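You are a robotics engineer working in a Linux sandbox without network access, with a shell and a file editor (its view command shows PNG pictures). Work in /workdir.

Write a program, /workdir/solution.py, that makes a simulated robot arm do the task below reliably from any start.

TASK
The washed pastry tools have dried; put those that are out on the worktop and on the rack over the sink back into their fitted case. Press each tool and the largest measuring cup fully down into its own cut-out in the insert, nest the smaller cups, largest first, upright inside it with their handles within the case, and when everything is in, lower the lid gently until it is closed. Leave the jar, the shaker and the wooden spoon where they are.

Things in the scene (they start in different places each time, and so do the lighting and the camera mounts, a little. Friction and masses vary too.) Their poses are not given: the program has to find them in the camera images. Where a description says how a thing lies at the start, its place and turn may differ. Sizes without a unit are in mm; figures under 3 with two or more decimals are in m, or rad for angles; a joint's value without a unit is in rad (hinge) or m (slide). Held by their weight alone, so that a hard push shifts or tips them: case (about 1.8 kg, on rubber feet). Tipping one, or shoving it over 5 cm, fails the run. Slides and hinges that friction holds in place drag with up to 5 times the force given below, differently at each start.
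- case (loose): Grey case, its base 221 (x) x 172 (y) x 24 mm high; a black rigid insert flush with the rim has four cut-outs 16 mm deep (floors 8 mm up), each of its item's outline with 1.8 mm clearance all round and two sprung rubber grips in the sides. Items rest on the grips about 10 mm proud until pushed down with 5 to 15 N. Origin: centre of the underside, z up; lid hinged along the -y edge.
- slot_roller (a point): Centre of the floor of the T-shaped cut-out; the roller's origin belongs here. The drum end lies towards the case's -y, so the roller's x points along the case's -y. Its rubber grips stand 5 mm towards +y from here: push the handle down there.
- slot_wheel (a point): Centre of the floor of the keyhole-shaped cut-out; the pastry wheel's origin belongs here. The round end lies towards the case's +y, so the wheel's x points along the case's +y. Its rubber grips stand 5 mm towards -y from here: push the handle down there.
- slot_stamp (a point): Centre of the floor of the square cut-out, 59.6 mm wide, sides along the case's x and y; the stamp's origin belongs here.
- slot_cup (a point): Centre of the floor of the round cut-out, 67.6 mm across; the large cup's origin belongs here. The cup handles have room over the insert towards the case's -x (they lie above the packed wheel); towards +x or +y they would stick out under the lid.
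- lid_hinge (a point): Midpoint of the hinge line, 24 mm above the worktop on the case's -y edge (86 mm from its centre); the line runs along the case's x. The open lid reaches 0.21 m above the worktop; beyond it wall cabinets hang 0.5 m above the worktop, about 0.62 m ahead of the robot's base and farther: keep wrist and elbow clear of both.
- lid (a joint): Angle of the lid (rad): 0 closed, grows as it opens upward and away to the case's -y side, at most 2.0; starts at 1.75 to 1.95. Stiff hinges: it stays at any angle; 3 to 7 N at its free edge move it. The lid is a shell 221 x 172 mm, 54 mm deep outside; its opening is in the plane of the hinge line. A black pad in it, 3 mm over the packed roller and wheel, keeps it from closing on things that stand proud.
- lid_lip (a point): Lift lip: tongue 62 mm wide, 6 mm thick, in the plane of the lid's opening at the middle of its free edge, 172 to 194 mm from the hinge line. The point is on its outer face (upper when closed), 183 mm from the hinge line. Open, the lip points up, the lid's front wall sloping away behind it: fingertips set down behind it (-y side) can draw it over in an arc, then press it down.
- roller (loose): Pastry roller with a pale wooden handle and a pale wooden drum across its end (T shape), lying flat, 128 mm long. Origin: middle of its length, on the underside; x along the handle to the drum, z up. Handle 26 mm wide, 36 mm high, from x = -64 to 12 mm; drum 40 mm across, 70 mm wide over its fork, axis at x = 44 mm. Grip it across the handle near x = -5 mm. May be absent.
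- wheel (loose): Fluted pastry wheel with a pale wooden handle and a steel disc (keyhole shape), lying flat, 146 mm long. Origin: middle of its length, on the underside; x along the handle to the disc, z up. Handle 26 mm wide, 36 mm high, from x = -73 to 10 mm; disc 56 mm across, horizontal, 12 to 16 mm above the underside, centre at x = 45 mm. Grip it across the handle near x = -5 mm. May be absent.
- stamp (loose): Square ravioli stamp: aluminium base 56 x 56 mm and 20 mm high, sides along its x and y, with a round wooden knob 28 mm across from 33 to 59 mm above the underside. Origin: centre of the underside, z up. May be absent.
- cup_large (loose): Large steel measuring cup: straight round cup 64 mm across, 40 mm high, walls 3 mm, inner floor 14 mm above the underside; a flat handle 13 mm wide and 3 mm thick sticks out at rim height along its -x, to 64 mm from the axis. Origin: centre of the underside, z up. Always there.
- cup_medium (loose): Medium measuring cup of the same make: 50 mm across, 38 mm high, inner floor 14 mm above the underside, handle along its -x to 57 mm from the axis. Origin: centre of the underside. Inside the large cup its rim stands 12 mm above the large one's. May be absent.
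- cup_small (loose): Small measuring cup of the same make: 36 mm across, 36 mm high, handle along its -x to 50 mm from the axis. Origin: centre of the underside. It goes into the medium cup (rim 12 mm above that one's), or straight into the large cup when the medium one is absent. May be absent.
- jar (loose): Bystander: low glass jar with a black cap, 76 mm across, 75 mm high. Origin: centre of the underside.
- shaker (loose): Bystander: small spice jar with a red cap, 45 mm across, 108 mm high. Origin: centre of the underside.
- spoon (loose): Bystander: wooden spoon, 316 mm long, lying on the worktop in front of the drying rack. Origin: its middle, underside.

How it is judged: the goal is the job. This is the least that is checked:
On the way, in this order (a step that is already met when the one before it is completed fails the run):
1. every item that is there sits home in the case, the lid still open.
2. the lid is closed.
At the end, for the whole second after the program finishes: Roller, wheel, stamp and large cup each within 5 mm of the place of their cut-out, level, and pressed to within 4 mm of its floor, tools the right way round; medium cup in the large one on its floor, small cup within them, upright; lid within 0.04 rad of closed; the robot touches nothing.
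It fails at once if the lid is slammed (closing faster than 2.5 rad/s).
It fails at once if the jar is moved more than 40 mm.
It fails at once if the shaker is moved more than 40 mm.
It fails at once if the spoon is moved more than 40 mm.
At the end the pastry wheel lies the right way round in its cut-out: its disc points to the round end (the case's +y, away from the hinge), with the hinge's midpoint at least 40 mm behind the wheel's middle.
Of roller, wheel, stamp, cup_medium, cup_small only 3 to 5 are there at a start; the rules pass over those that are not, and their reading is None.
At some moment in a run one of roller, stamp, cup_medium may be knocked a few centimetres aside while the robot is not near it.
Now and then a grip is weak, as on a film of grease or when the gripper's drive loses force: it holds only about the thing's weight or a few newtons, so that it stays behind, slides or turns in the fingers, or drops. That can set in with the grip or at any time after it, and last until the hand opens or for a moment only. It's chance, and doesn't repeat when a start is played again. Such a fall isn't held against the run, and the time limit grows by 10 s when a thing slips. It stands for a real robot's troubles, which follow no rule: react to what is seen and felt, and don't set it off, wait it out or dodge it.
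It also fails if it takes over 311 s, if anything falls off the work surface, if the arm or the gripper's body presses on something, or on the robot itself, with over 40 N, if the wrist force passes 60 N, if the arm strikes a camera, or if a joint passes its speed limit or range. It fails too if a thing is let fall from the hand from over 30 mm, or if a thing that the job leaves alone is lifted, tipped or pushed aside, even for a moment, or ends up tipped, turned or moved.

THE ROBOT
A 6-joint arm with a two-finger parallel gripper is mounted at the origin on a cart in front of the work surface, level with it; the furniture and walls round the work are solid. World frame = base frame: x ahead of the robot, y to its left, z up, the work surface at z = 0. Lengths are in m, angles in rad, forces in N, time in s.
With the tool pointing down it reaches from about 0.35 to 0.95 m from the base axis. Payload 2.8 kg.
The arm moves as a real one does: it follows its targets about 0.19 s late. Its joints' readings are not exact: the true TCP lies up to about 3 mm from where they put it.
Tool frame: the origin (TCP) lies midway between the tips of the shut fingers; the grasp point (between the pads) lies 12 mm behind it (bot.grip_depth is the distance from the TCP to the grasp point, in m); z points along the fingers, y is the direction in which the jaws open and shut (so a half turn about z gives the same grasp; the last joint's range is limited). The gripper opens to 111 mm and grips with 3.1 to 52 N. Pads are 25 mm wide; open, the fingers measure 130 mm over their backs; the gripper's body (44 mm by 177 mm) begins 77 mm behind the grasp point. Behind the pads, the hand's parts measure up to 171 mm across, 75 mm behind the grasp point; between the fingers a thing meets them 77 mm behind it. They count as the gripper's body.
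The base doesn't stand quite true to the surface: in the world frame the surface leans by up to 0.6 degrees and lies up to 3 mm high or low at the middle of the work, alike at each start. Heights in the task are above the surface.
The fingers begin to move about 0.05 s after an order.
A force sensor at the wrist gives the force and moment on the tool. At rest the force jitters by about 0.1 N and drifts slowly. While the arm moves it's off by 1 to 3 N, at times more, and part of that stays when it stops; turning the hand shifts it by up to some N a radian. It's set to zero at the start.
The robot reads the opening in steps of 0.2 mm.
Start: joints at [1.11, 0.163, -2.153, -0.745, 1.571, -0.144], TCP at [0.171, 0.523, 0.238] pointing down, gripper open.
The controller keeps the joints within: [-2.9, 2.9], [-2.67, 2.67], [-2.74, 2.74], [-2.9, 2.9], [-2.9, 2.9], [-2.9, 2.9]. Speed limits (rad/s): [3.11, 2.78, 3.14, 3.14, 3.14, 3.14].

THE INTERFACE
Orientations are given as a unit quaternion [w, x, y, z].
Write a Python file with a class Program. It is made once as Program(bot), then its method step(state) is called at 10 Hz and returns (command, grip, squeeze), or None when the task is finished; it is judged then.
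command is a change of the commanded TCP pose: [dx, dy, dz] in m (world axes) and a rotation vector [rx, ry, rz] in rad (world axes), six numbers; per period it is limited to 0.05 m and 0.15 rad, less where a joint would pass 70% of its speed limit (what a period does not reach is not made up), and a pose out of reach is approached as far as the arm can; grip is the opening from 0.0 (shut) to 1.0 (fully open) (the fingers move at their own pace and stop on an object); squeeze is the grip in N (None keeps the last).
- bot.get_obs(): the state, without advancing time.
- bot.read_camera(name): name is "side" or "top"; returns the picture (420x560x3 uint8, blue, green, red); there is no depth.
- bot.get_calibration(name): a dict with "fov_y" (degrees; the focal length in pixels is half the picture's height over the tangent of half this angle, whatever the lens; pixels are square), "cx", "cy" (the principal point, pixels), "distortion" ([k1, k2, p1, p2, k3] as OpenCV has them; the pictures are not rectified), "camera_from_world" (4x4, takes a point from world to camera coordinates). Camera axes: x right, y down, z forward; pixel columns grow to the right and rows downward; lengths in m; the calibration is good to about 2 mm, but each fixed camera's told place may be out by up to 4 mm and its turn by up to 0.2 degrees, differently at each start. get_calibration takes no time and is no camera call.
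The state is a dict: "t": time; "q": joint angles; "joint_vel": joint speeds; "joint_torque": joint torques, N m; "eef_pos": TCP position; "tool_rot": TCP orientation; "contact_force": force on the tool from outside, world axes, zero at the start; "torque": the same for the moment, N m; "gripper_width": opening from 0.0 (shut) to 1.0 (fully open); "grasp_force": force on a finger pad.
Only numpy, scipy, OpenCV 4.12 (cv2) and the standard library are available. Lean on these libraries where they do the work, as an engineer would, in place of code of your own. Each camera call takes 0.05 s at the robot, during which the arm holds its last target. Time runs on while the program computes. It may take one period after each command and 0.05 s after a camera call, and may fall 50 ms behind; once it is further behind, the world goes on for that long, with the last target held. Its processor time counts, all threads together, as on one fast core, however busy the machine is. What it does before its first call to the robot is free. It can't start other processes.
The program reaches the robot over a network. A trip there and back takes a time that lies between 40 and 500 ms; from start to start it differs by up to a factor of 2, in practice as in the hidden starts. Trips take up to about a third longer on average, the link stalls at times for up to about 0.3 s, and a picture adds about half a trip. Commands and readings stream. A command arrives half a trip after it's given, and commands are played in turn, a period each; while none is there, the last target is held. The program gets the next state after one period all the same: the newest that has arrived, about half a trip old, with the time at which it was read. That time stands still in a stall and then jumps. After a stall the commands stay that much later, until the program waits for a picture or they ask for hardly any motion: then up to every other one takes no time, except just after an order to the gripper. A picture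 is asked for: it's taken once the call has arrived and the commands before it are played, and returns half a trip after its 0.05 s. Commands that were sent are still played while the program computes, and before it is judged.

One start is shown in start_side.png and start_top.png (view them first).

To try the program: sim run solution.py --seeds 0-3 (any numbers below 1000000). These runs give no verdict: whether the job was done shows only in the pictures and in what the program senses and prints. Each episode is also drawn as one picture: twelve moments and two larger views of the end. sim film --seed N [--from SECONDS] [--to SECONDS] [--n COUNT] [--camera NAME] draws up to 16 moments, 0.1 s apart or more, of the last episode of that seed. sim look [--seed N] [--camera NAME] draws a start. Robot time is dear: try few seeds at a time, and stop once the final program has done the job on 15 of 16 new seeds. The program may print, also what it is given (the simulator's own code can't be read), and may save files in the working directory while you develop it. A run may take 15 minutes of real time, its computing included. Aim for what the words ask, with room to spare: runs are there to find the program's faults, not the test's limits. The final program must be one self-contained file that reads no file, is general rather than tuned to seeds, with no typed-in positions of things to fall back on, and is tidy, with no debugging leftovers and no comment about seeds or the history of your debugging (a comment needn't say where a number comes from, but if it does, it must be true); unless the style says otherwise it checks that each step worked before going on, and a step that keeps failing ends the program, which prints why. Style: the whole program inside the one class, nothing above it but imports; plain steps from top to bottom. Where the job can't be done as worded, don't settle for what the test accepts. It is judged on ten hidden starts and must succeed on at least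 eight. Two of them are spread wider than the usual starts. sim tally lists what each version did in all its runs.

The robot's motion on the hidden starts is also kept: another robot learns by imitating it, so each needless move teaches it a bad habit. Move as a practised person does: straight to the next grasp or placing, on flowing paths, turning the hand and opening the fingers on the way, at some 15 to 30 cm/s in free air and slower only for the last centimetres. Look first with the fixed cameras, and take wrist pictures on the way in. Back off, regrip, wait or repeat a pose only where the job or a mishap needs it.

View /workdir/start_side.png

View /workdir/start_top.png

```bash
cd /workdir; ls -la; sim --help; sim run --help; sim look --help; sim film --help; nproc; python3 -c "import cv2,scipy,numpy;print(cv2.__version__,scipy.__version__,numpy.__version__)"; pip list 2>/dev/null
```

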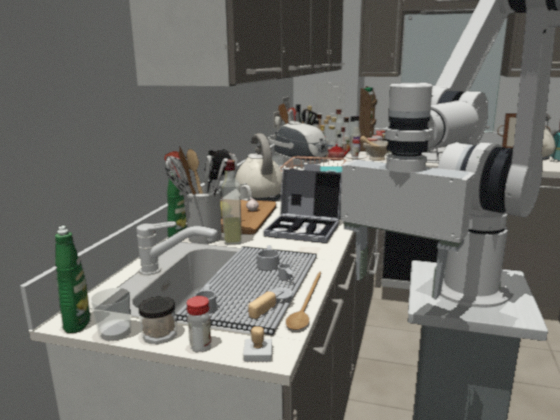

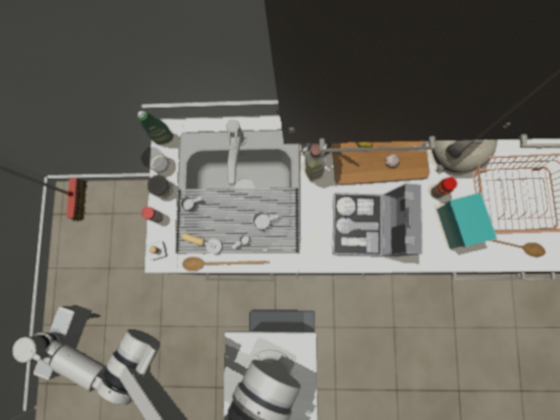

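```text
total 632
drwxr-xr-x  3 agent agent   4096 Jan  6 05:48 .
drwxr-xr-x 23 root  root    4096 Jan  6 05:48 ..
drwxr-xr-x  2 agent agent   4096 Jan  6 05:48 pics
-rw-r--r--  1 agent agent 364625 Jan  1  1970 start_side.png
-rw-r--r--  1 agent agent 264235 Jan  1  1970 start_top.png
usage: sim [-h] {run,look,film,tally} ...

positional arguments:
  {run,look,film,tally}

options:
  -h, --help            show this help message and exit
usage: sim run [-h] [--seeds SEEDS] [--film] program

positional arguments:
  program

options:
  -h, --help     show this help message and exit
  --seeds SEEDS
  --film
usage: sim look [-h] [--seed SEED] [--camera CAMERA]

options:
  -h, --help       show this help message and exit
  --seed SEED
  --camera CAMERA
usage: sim film [-h] [--seed SEED] [--from START] [--to STOP] [--n N]
                [--camera CAMERA]

options:
  -h, --help       show this help message and exit
  --seed SEED
  --from START
  --to STOP
  --n N
  --camera CAMERA
4
4.12.0 1.16.1 2.3.5
```

```bash
cd /workdir; mkdir -p data; cat > grab.py <<'E'
import numpy as np, cv2, pickle, time, os
class Program:
    def __init__(s,bot):
        s.bot=bot
    def step(s,st):
        b=s.bot
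        d={'st':st,'cal':{n:b.get_calibration(n) for n in('side','top')},'img':{}}
        for n in ('side','top'):
            d['img'][n]=[]
            for i in range(3):
                d['img'][n].append(b.read_camera(n)); print(b.get_obs()['t'])
        print(st,d['cal'],b.grip_depth,[a for a in dir(b) if a[0]!='_'])
        pickle.dump(d,open('data/g_%d.pkl'%time.time_ns(),'wb'))
        return None
E
time sim run grab.py --seeds 0; sim look --seed 1; ls pics data
```

```text
seed 0: ran (2.28 s)
  peaks (forces smoothed over 0.04 s; joint_speed as a share of its limit): {'wrist_N': 0.01, 'joint_speed': 0.0}
  printed:
    0.125
    0.2667
    0.4583
    0.625
    0.7917
    0.95
    {'t': 0.0, 'q': array([ 1.10956596,  0.16306808, -2.15377334, -0.74448222,  1.57079626,
           -0.14447477]), 'joint_vel': array([ 1.62781372e-03, -9.18447742e-04, -3.68683359e-03, -1.57097016e-03,
           -2.83376187e-03, -7.44796754e-05]), 'joint_torque': array([ 2.03426547e-01, -2.29829584e+01,  2.22834804e+01, -4.36192399e+00,
            9.58870959e-03,  1.65112080e-03]), 'eef_pos': array([0.17116746, 0.52223634, 0.23786768]), 'tool_rot': array([ 3.62641747e-04,  8.09779106e-01,  5.86734343e-01, -6.92192272e-04]), 'contact_force': array([0., 0., 0.]), 'torque': array([-8.48443154e-05, -1.19378662e-03,  7.22133944e-04]), 'grasp_force': 0.0, 'gripper_width': 0.9998377793799567} {'side': {'fov_y': 47.327346809415744, 'cx': 284.75008896334685, 'cy': 214.53330253637802, 'distortion': array([-0.00032937,  0.        ,  0.        ,  0.        ,  0.        ]), 'camera_from_world': array([[-0.95410714, -0.29850233, -0.02399826,  0.48418498],
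           [-0.06416696,  0.28205633, -0.95724962,  0.18099439],
           [ 0.29251011, -0.9117788 , -0.28826595,  1.22969872],
           [ 0.        ,  0.        ,  0.        ,  1.        ]])}, 'top': {'fov_y': 55.14463689822691, 'cx': 275.46274106643733, 'cy': 213.0564769924124, 'distortion': array([-0.023281,  0.      ,  0.      ,  0.      ,  0.      ]), 'camera_from_world': array([[ 0.00443632, -0.99873949, -0.04999755, -0.02615462],
           [-0.98381112,  0.00459833, -0.17914946,  0.55659399],
           [ 0.17915355,  0.04998291, -0.98255062,  1.35262128],
           [ 0.        ,  0.        ,  0.        ,  1.        ]])}} 0.0115 ['PlanningError', 'get_calibration', 'get_obs', 'grip_depth', 'read_camera']
1 run
picture: /workdir/pics/look_1.png
data:
g_1799214781038951611.pkl

pics:
look_1.png

real	0m9.260s
user	0m0.023s
sys	0m0.007s
```

View /workdir/pics/look_1.png

```bash
cd /workdir; for s in 2 3; do time sim look --seed $s --camera top; done; ls -la pics data; python3 -c "
import cv2,glob
for f in glob.glob('pics/*'): print(f,cv2.imread(f).shape)"; sim tally
```

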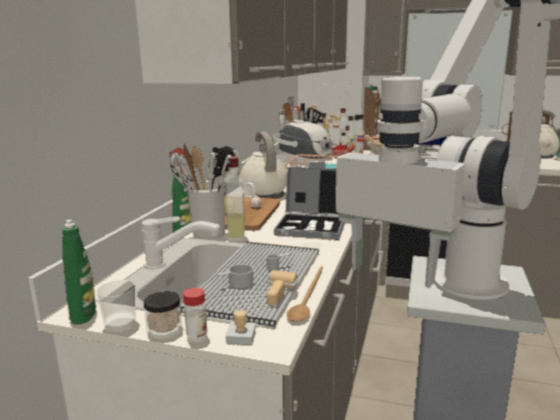

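```text
picture: /workdir/pics/look_2.png
picture: /workdir/pics/look_3.png
data:
total 4148
drwxr-xr-x 2 agent agent    4096 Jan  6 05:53 .
drwxr-xr-x 4 agent agent    4096 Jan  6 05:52 ..
-rw-r--r-- 1 agent agent 4235279 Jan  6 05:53 g_1799214781038951611.pkl

pics:
total 864
drwxr-xr-x 2 agent agent   4096 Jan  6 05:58 .
drwxr-xr-x 4 agent agent   4096 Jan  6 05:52 ..
-rw-r--r-- 1 agent agent 340348 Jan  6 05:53 look_1.png
-rw-r--r-- 1 agent agent 269396 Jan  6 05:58 look_2.png
-rw-r--r-- 1 agent agent 260976 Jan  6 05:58 look_3.png
pics/look_3.png (420, 560, 3)
pics/look_1.png (420, 560, 3)
pics/look_2.png (420, 560, 3)
version 1, grab.py: 1 runs, on seeds 0; peak wrist force 0 N, highest fall 0 mm, largest shift of a thing to be left alone 0 mm
The program as it stands hasn't run.

real	0m3.242s
user	0m0.020s
sys	0m0.008s

real	0m2.990s
user	0m0.022s
sys	0m0.008s
```

```bash
cd /workdir; sed -i 's/; print(b.get_obs()\[.t.\])//; /print(st/d' grab.py; mv data/g_* data/s0.pkl; for s in 1 2 3 4 5 6 7 8 9 10 11; do sim run grab.py --seeds $s | head -1; mv data/g_* data/s$s.pkl; done
cat > view.py <<'E'
import pickle,cv2,numpy as np,sys
seeds=[int(a) for a in sys.argv[1:]]
rows=[]
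for s in seeds:
    d=pickle.load(open(f'data/s{s}.pkl','rb'))
    t=np.mean(d['img']['top'],0).astype(np.uint8)[160:290,130:450]
    si=np.mean(d['img']['side'],0).astype(np.uint8)[160:380,150:370]
    t=cv2.resize(t,None,fx=3.5,fy=3.5,interpolation=cv2.INTER_CUBIC)
    si=cv2.resize(si,(455,455),interpolation=cv2.INTER_CUBIC)
    rows.append(np.hstack([t,si]))
    for n in d['cal']:
        c=d['cal'][n];print(s,n,np.linalg.inv(c['camera_from_world'])[:3,3].round(3),round(c['fov_y'],2),round(c['cx'],1),round(c['cy'],1),c['distortion'][0].round(3),np.std(np.array(d['img'][n],float),0).mean().round(2))
cv2.imwrite('v.png',np.vstack(rows))
E
python3 view.py 0 1 2 3
```

View /workdir/v.png

```text
seed 1: ran (2.19 s)
seed 2: ran (1.99 s)
seed 3: ran (1.98 s)
seed 4: ran (2.06 s)
seed 5: ran (2.01 s)
seed 6: ran (2.19 s)
seed 7: ran (2.19 s)
seed 8: ran (1.98 s)
seed 9: ran (2.14 s)
seed 10: ran (2.18 s)
seed 11: ran (1.97 s)
0 side [0.114 1.215 0.539] 47.33 284.8 214.5 -0.0 1.07
0 top [ 0.305 -0.096  1.427] 55.14 275.5 213.1 -0.023 0.42
1 side [0.131 1.22  0.562] 47.33 284.8 214.5 -0.0 1.04
1 top [ 0.308 -0.108  1.425] 55.14 275.5 213.1 -0.023 0.44
2 side [0.136 1.214 0.557] 47.33 284.8 214.5 -0.0 1.03
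2 top [ 0.292 -0.114  1.451] 55.14 275.5 213.1 -0.023 0.44
3 side [0.113 1.21  0.553] 47.33 284.8 214.5 -0.0 1.13
3 top [ 0.307 -0.115  1.446] 55.14 275.5 213.1 -0.023 0.43
```

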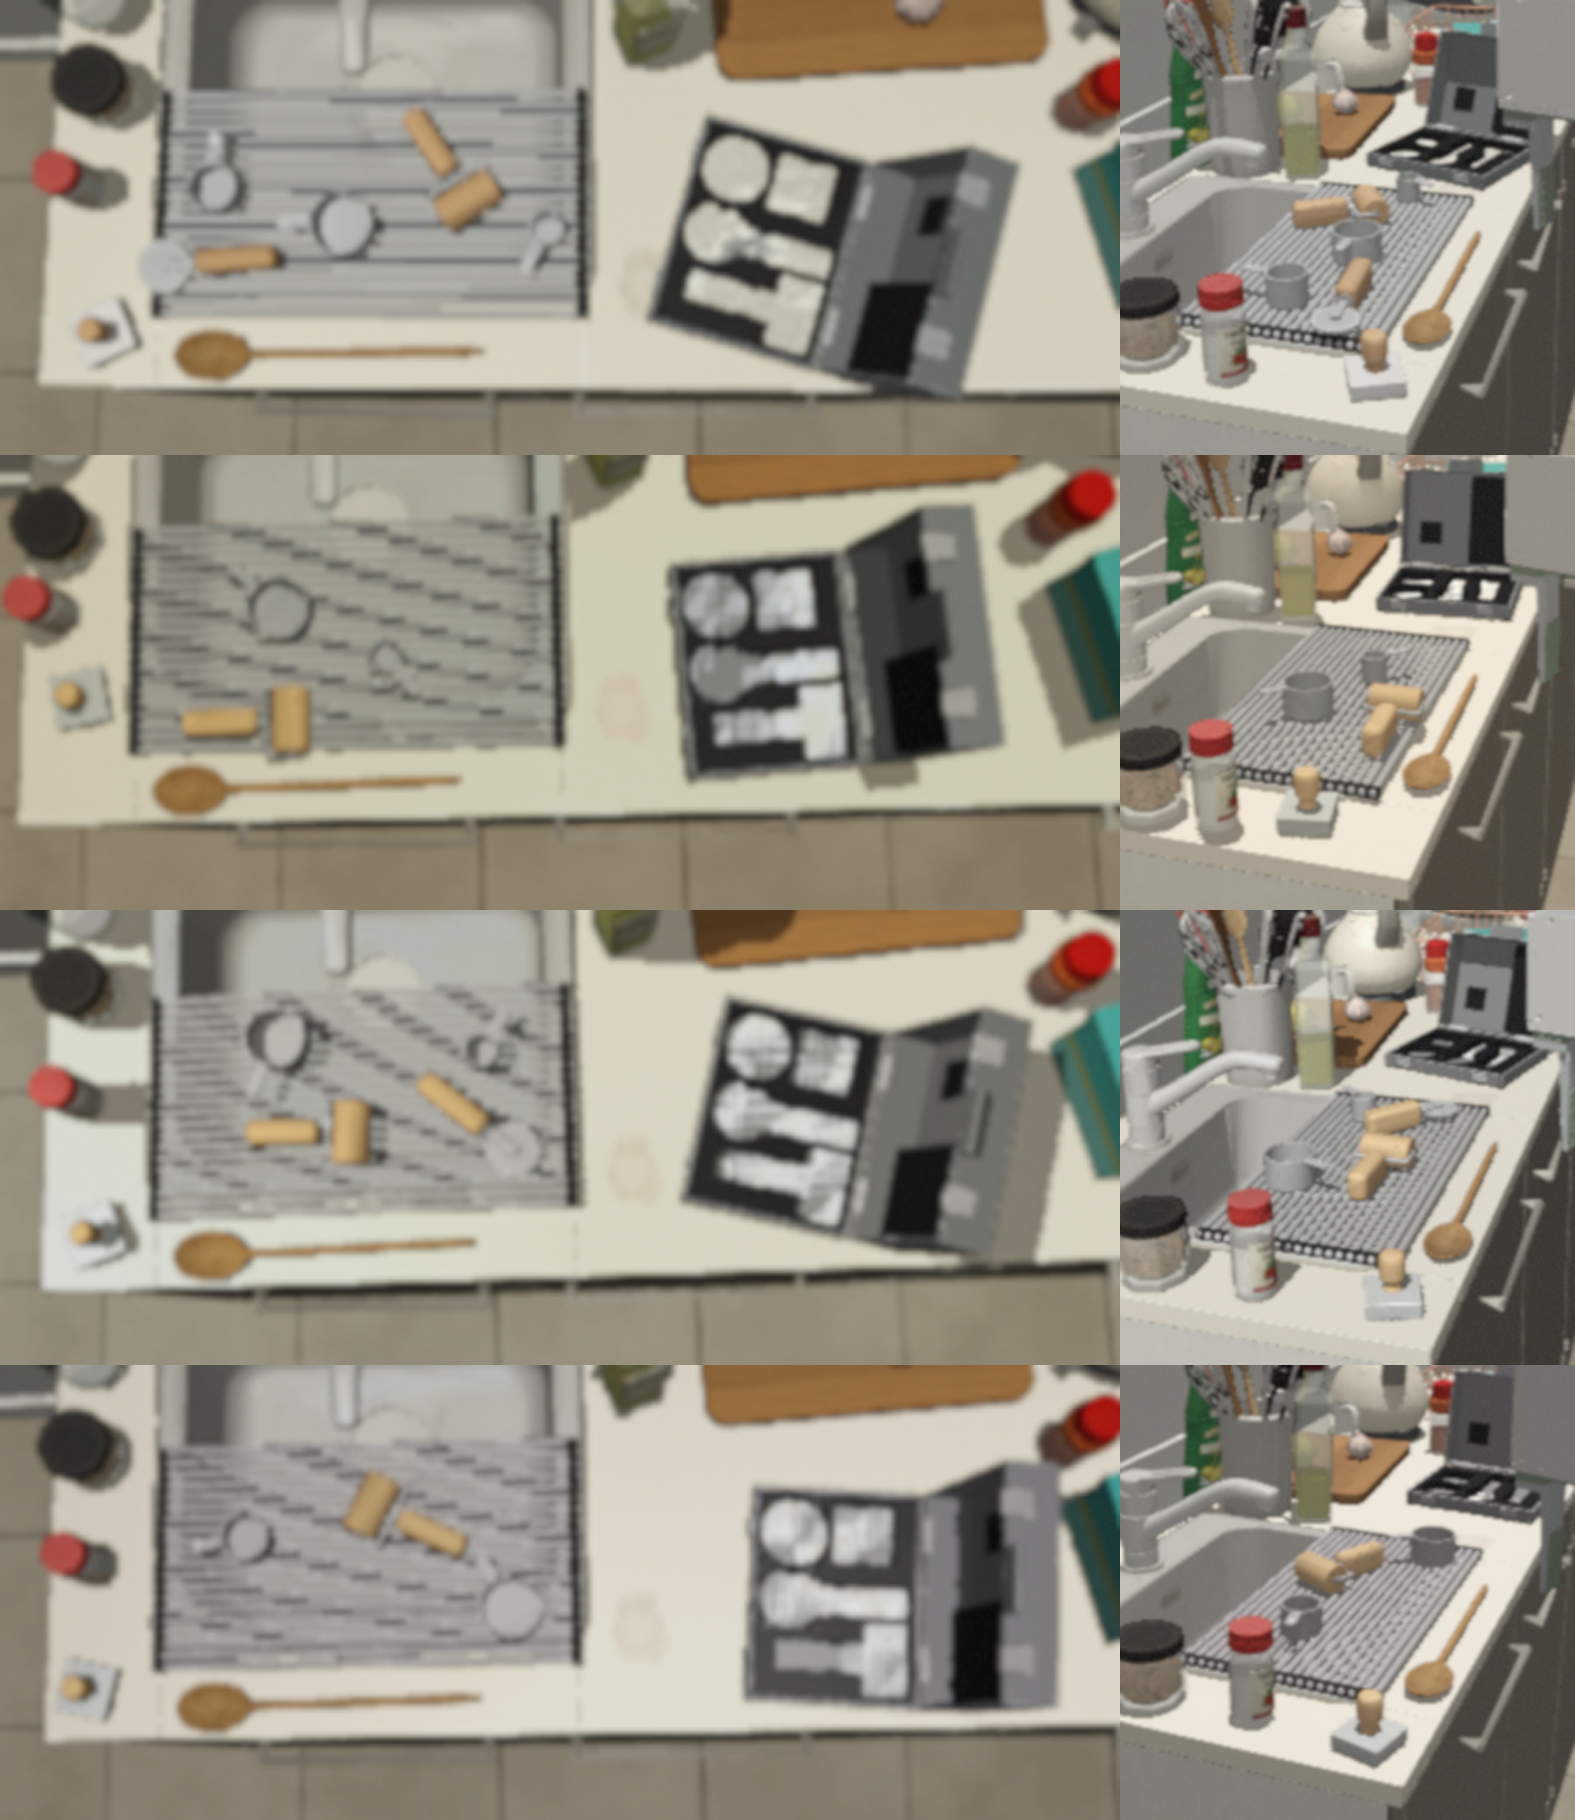

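```bash
cd /workdir; python3 view.py 4 5 6 7 >/dev/null; cp v.png v1.png; python3 view.py 8 9 10 11 >/dev/null
```

View /workdir/v1.png

View /workdir/v.png

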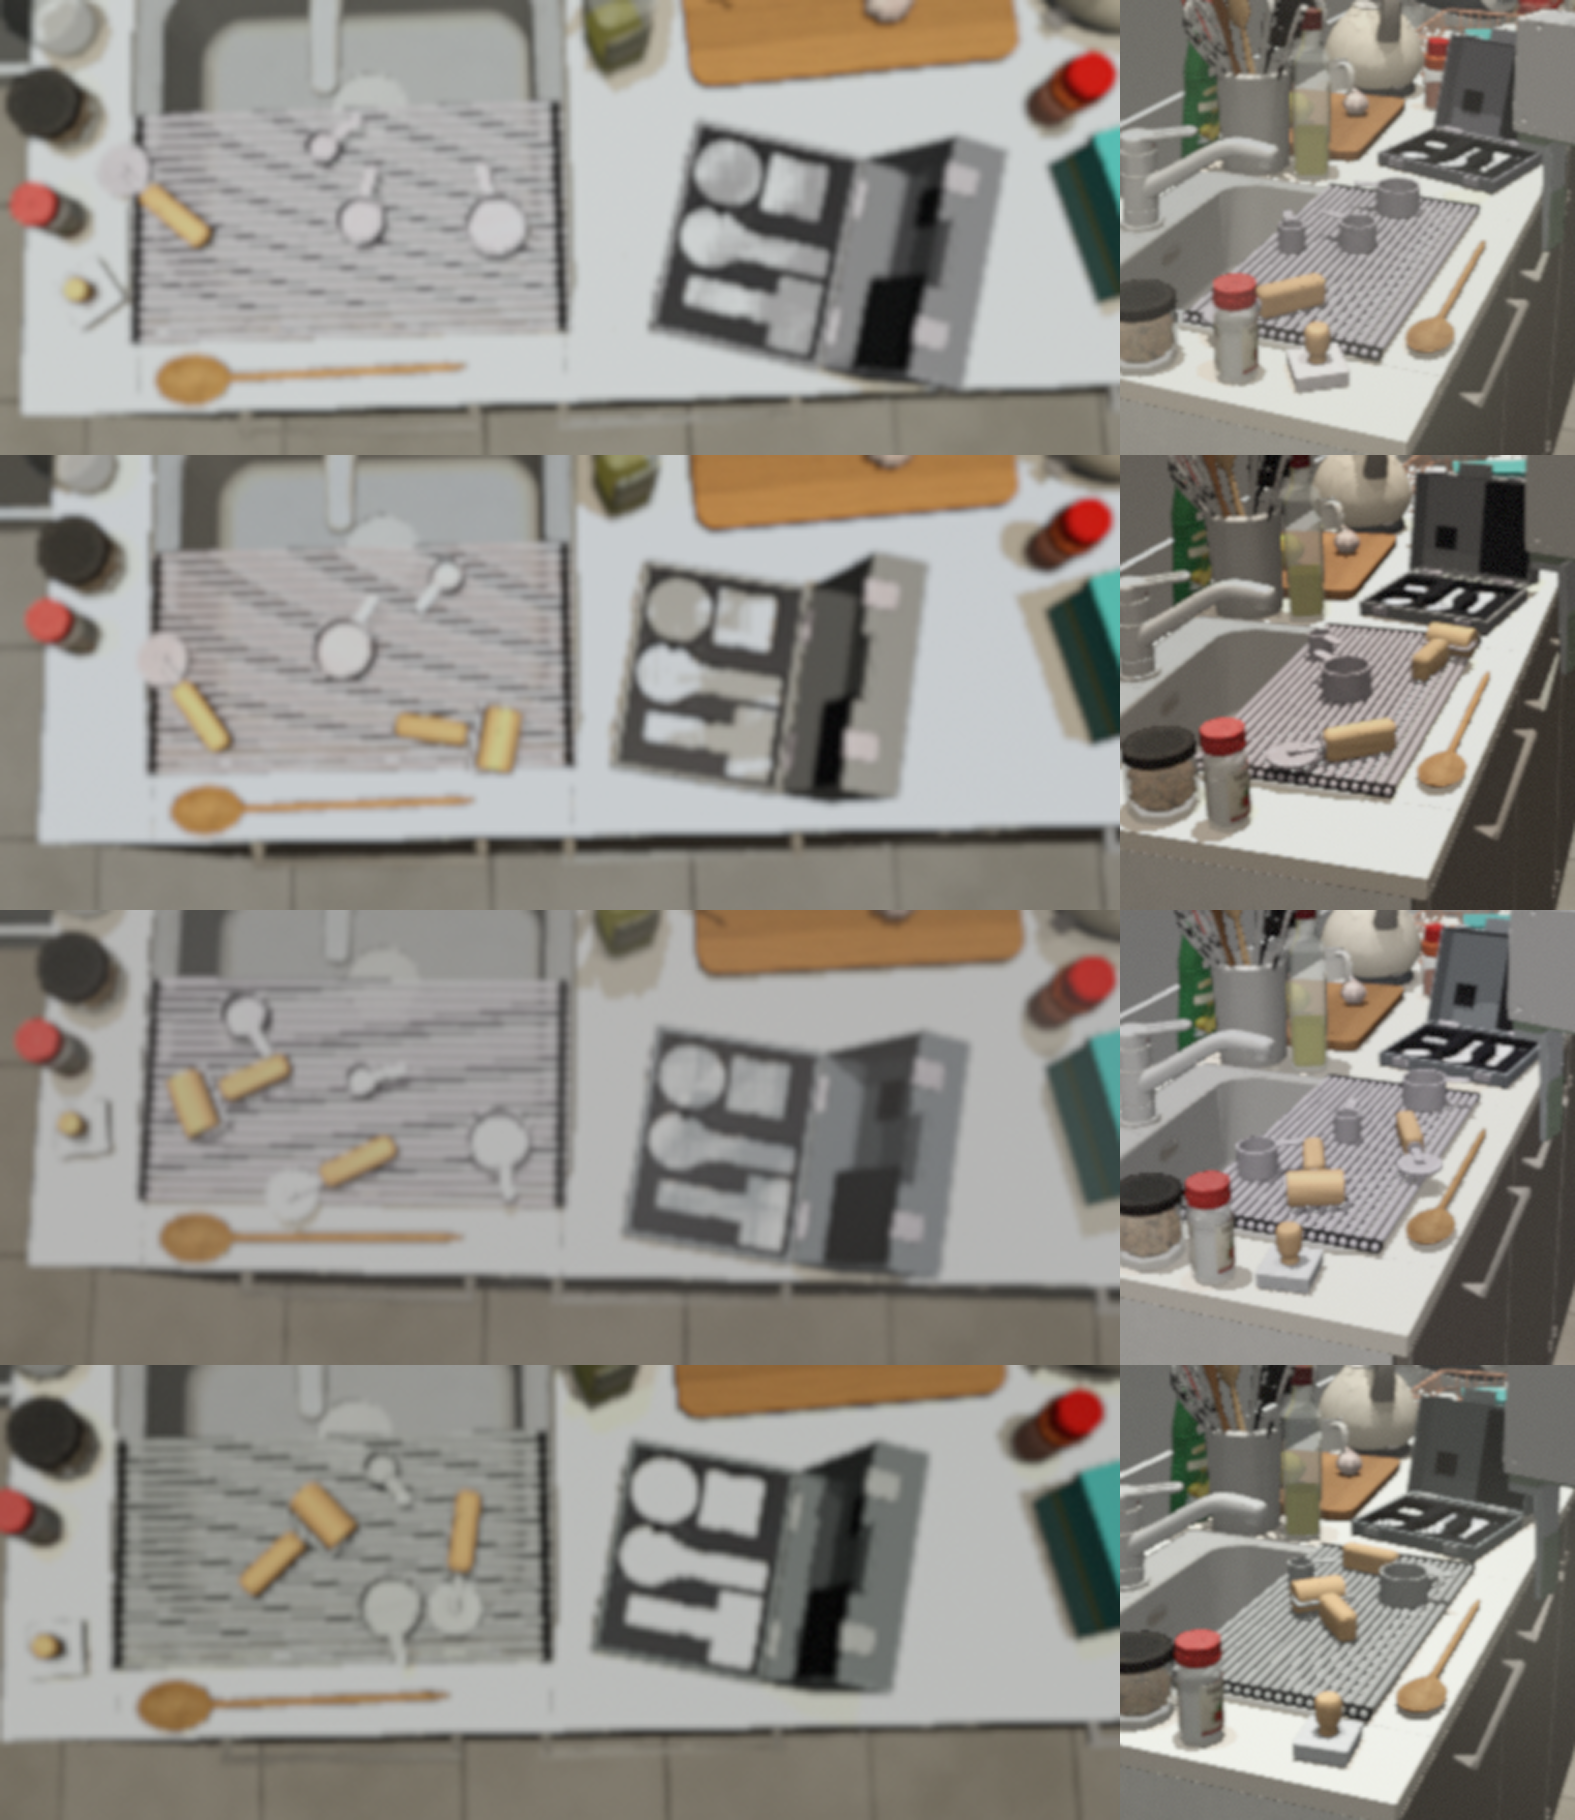

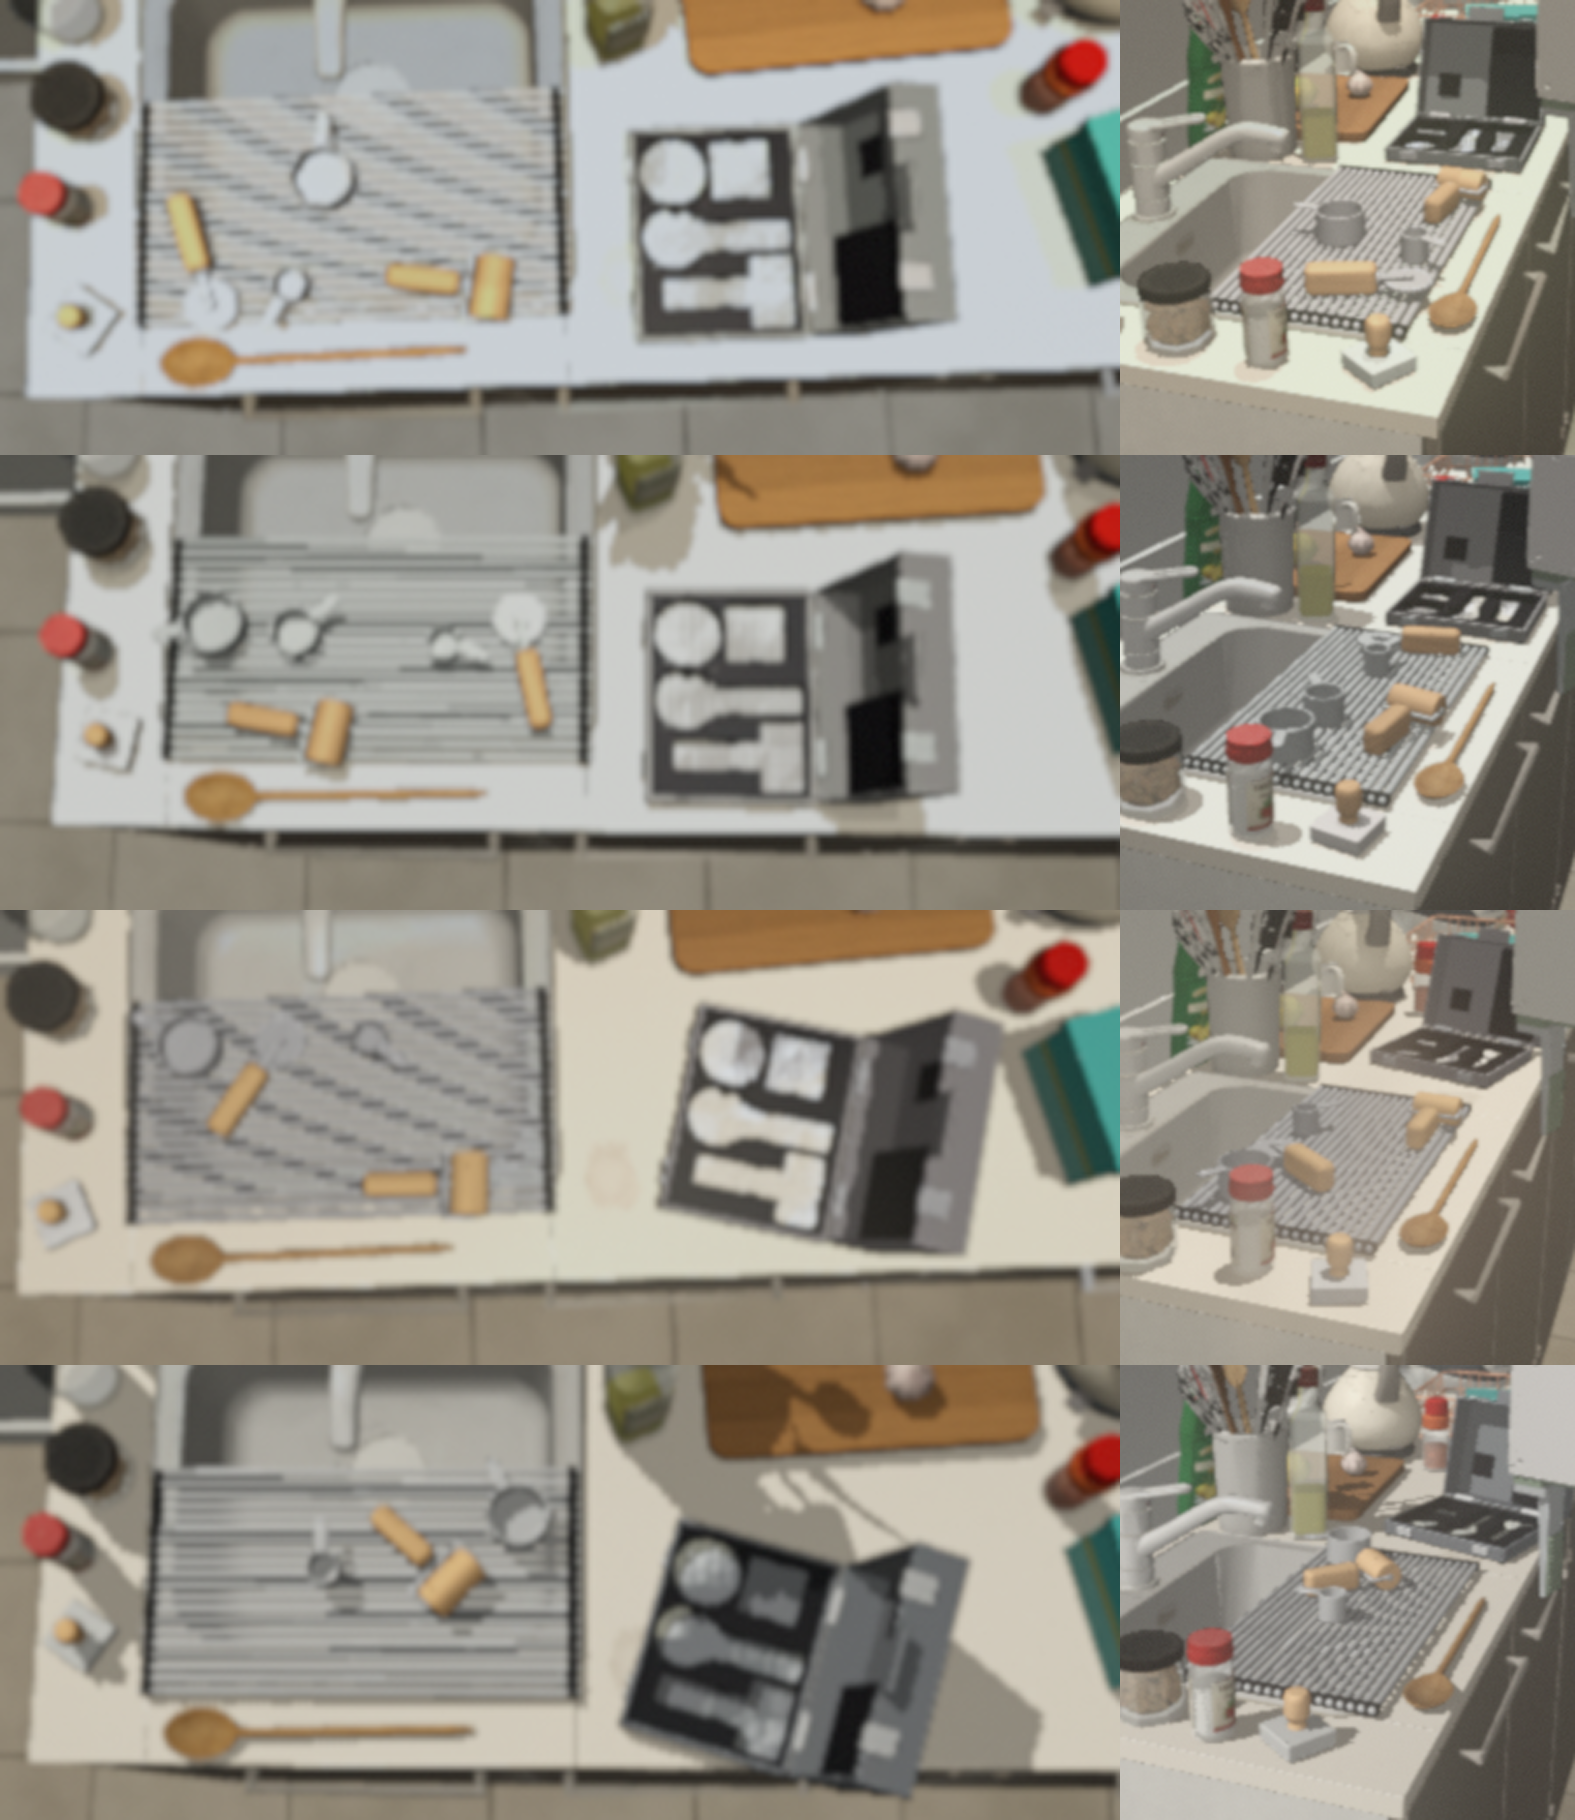

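```bash
cd /workdir; cat > cm.py <<'E'
import pickle,cv2,numpy as np
def load(s): return pickle.load(open(f'data/s{s}.pkl','rb'))
def proj(c,P):
    P=np.asarray(P,float);T=c['camera_from_world'];p=P@T[:3,:3].T+T[:3,3]
    u=p[...,:2]/p[...,2:];r=(u**2).sum(-1,keepdims=True);f=210/np.tan(np.radians(c['fov_y'])/2)
    return u*(1+c['distortion'][0]*r)*f+[c['cx'],c['cy']]
def ortho(img,c,x0,x1,y0,y1,z,res):
    X,Y=np.meshgrid(np.arange(x1,x0,-res),np.arange(y1,y0,-res),indexing='ij')
    uv=proj(c,np.stack([X,Y,X*0+z],-1)).astype(np.float32)
    return cv2.remap(img,uv[...,0],uv[...,1],cv2.INTER_CUBIC)
def back(c,uv,z):
    f=210/np.tan(np.radians(c['fov_y'])/2);u=(np.array(uv,float)-[c['cx'],c['cy']])/f
    u=u/(1+c['distortion'][0]*(u**2).sum());T=np.linalg.inv(c['camera_from_world'])
    d=T[:3,:3]@[*u,1];return T[:3,3]+d*(z-T[2,3])/d[2]
E
python3 -c "
from cm import *
d=load(0);o=[]
for n in('top','side'):
    im=ortho(d['img'][n][0],d['cal'][n],.28,.85,-.7,.55,0.0,.001)
    for x in np.arange(.3,.85,.1): cv2.line(im,(0,int((.85-x)*1000)),(2000,int((.85-x)*1000)),(255,0,0));cv2.putText(im,'%.1f'%x,(0,int((.85-x)*1000)),0,.5,(0,0,255))
    for y in np.arange(-.6,.55,.1): cv2.line(im,(int((.55-y)*1000),0),(int((.55-y)*1000),999),(255,0,0));cv2.putText(im,'%.1f'%y,(int((.55-y)*1000),12),0,.5,(0,0,255))
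    o.append(im)
cv2.imwrite('v.png',np.vstack(o))
cv2.imwrite('v1.png',np.hstack([cv2.resize(d['img']['side'][0][60:330,300:520],None,fx=4,fy=4,interpolation=cv2.INTER_CUBIC),cv2.resize(d['img']['top'][0][285:420,0:110],None,fx=8,fy=8,interpolation=cv2.INTER_NEAREST)]))
"
```

View /workdir/v.png

View /workdir/v1.png

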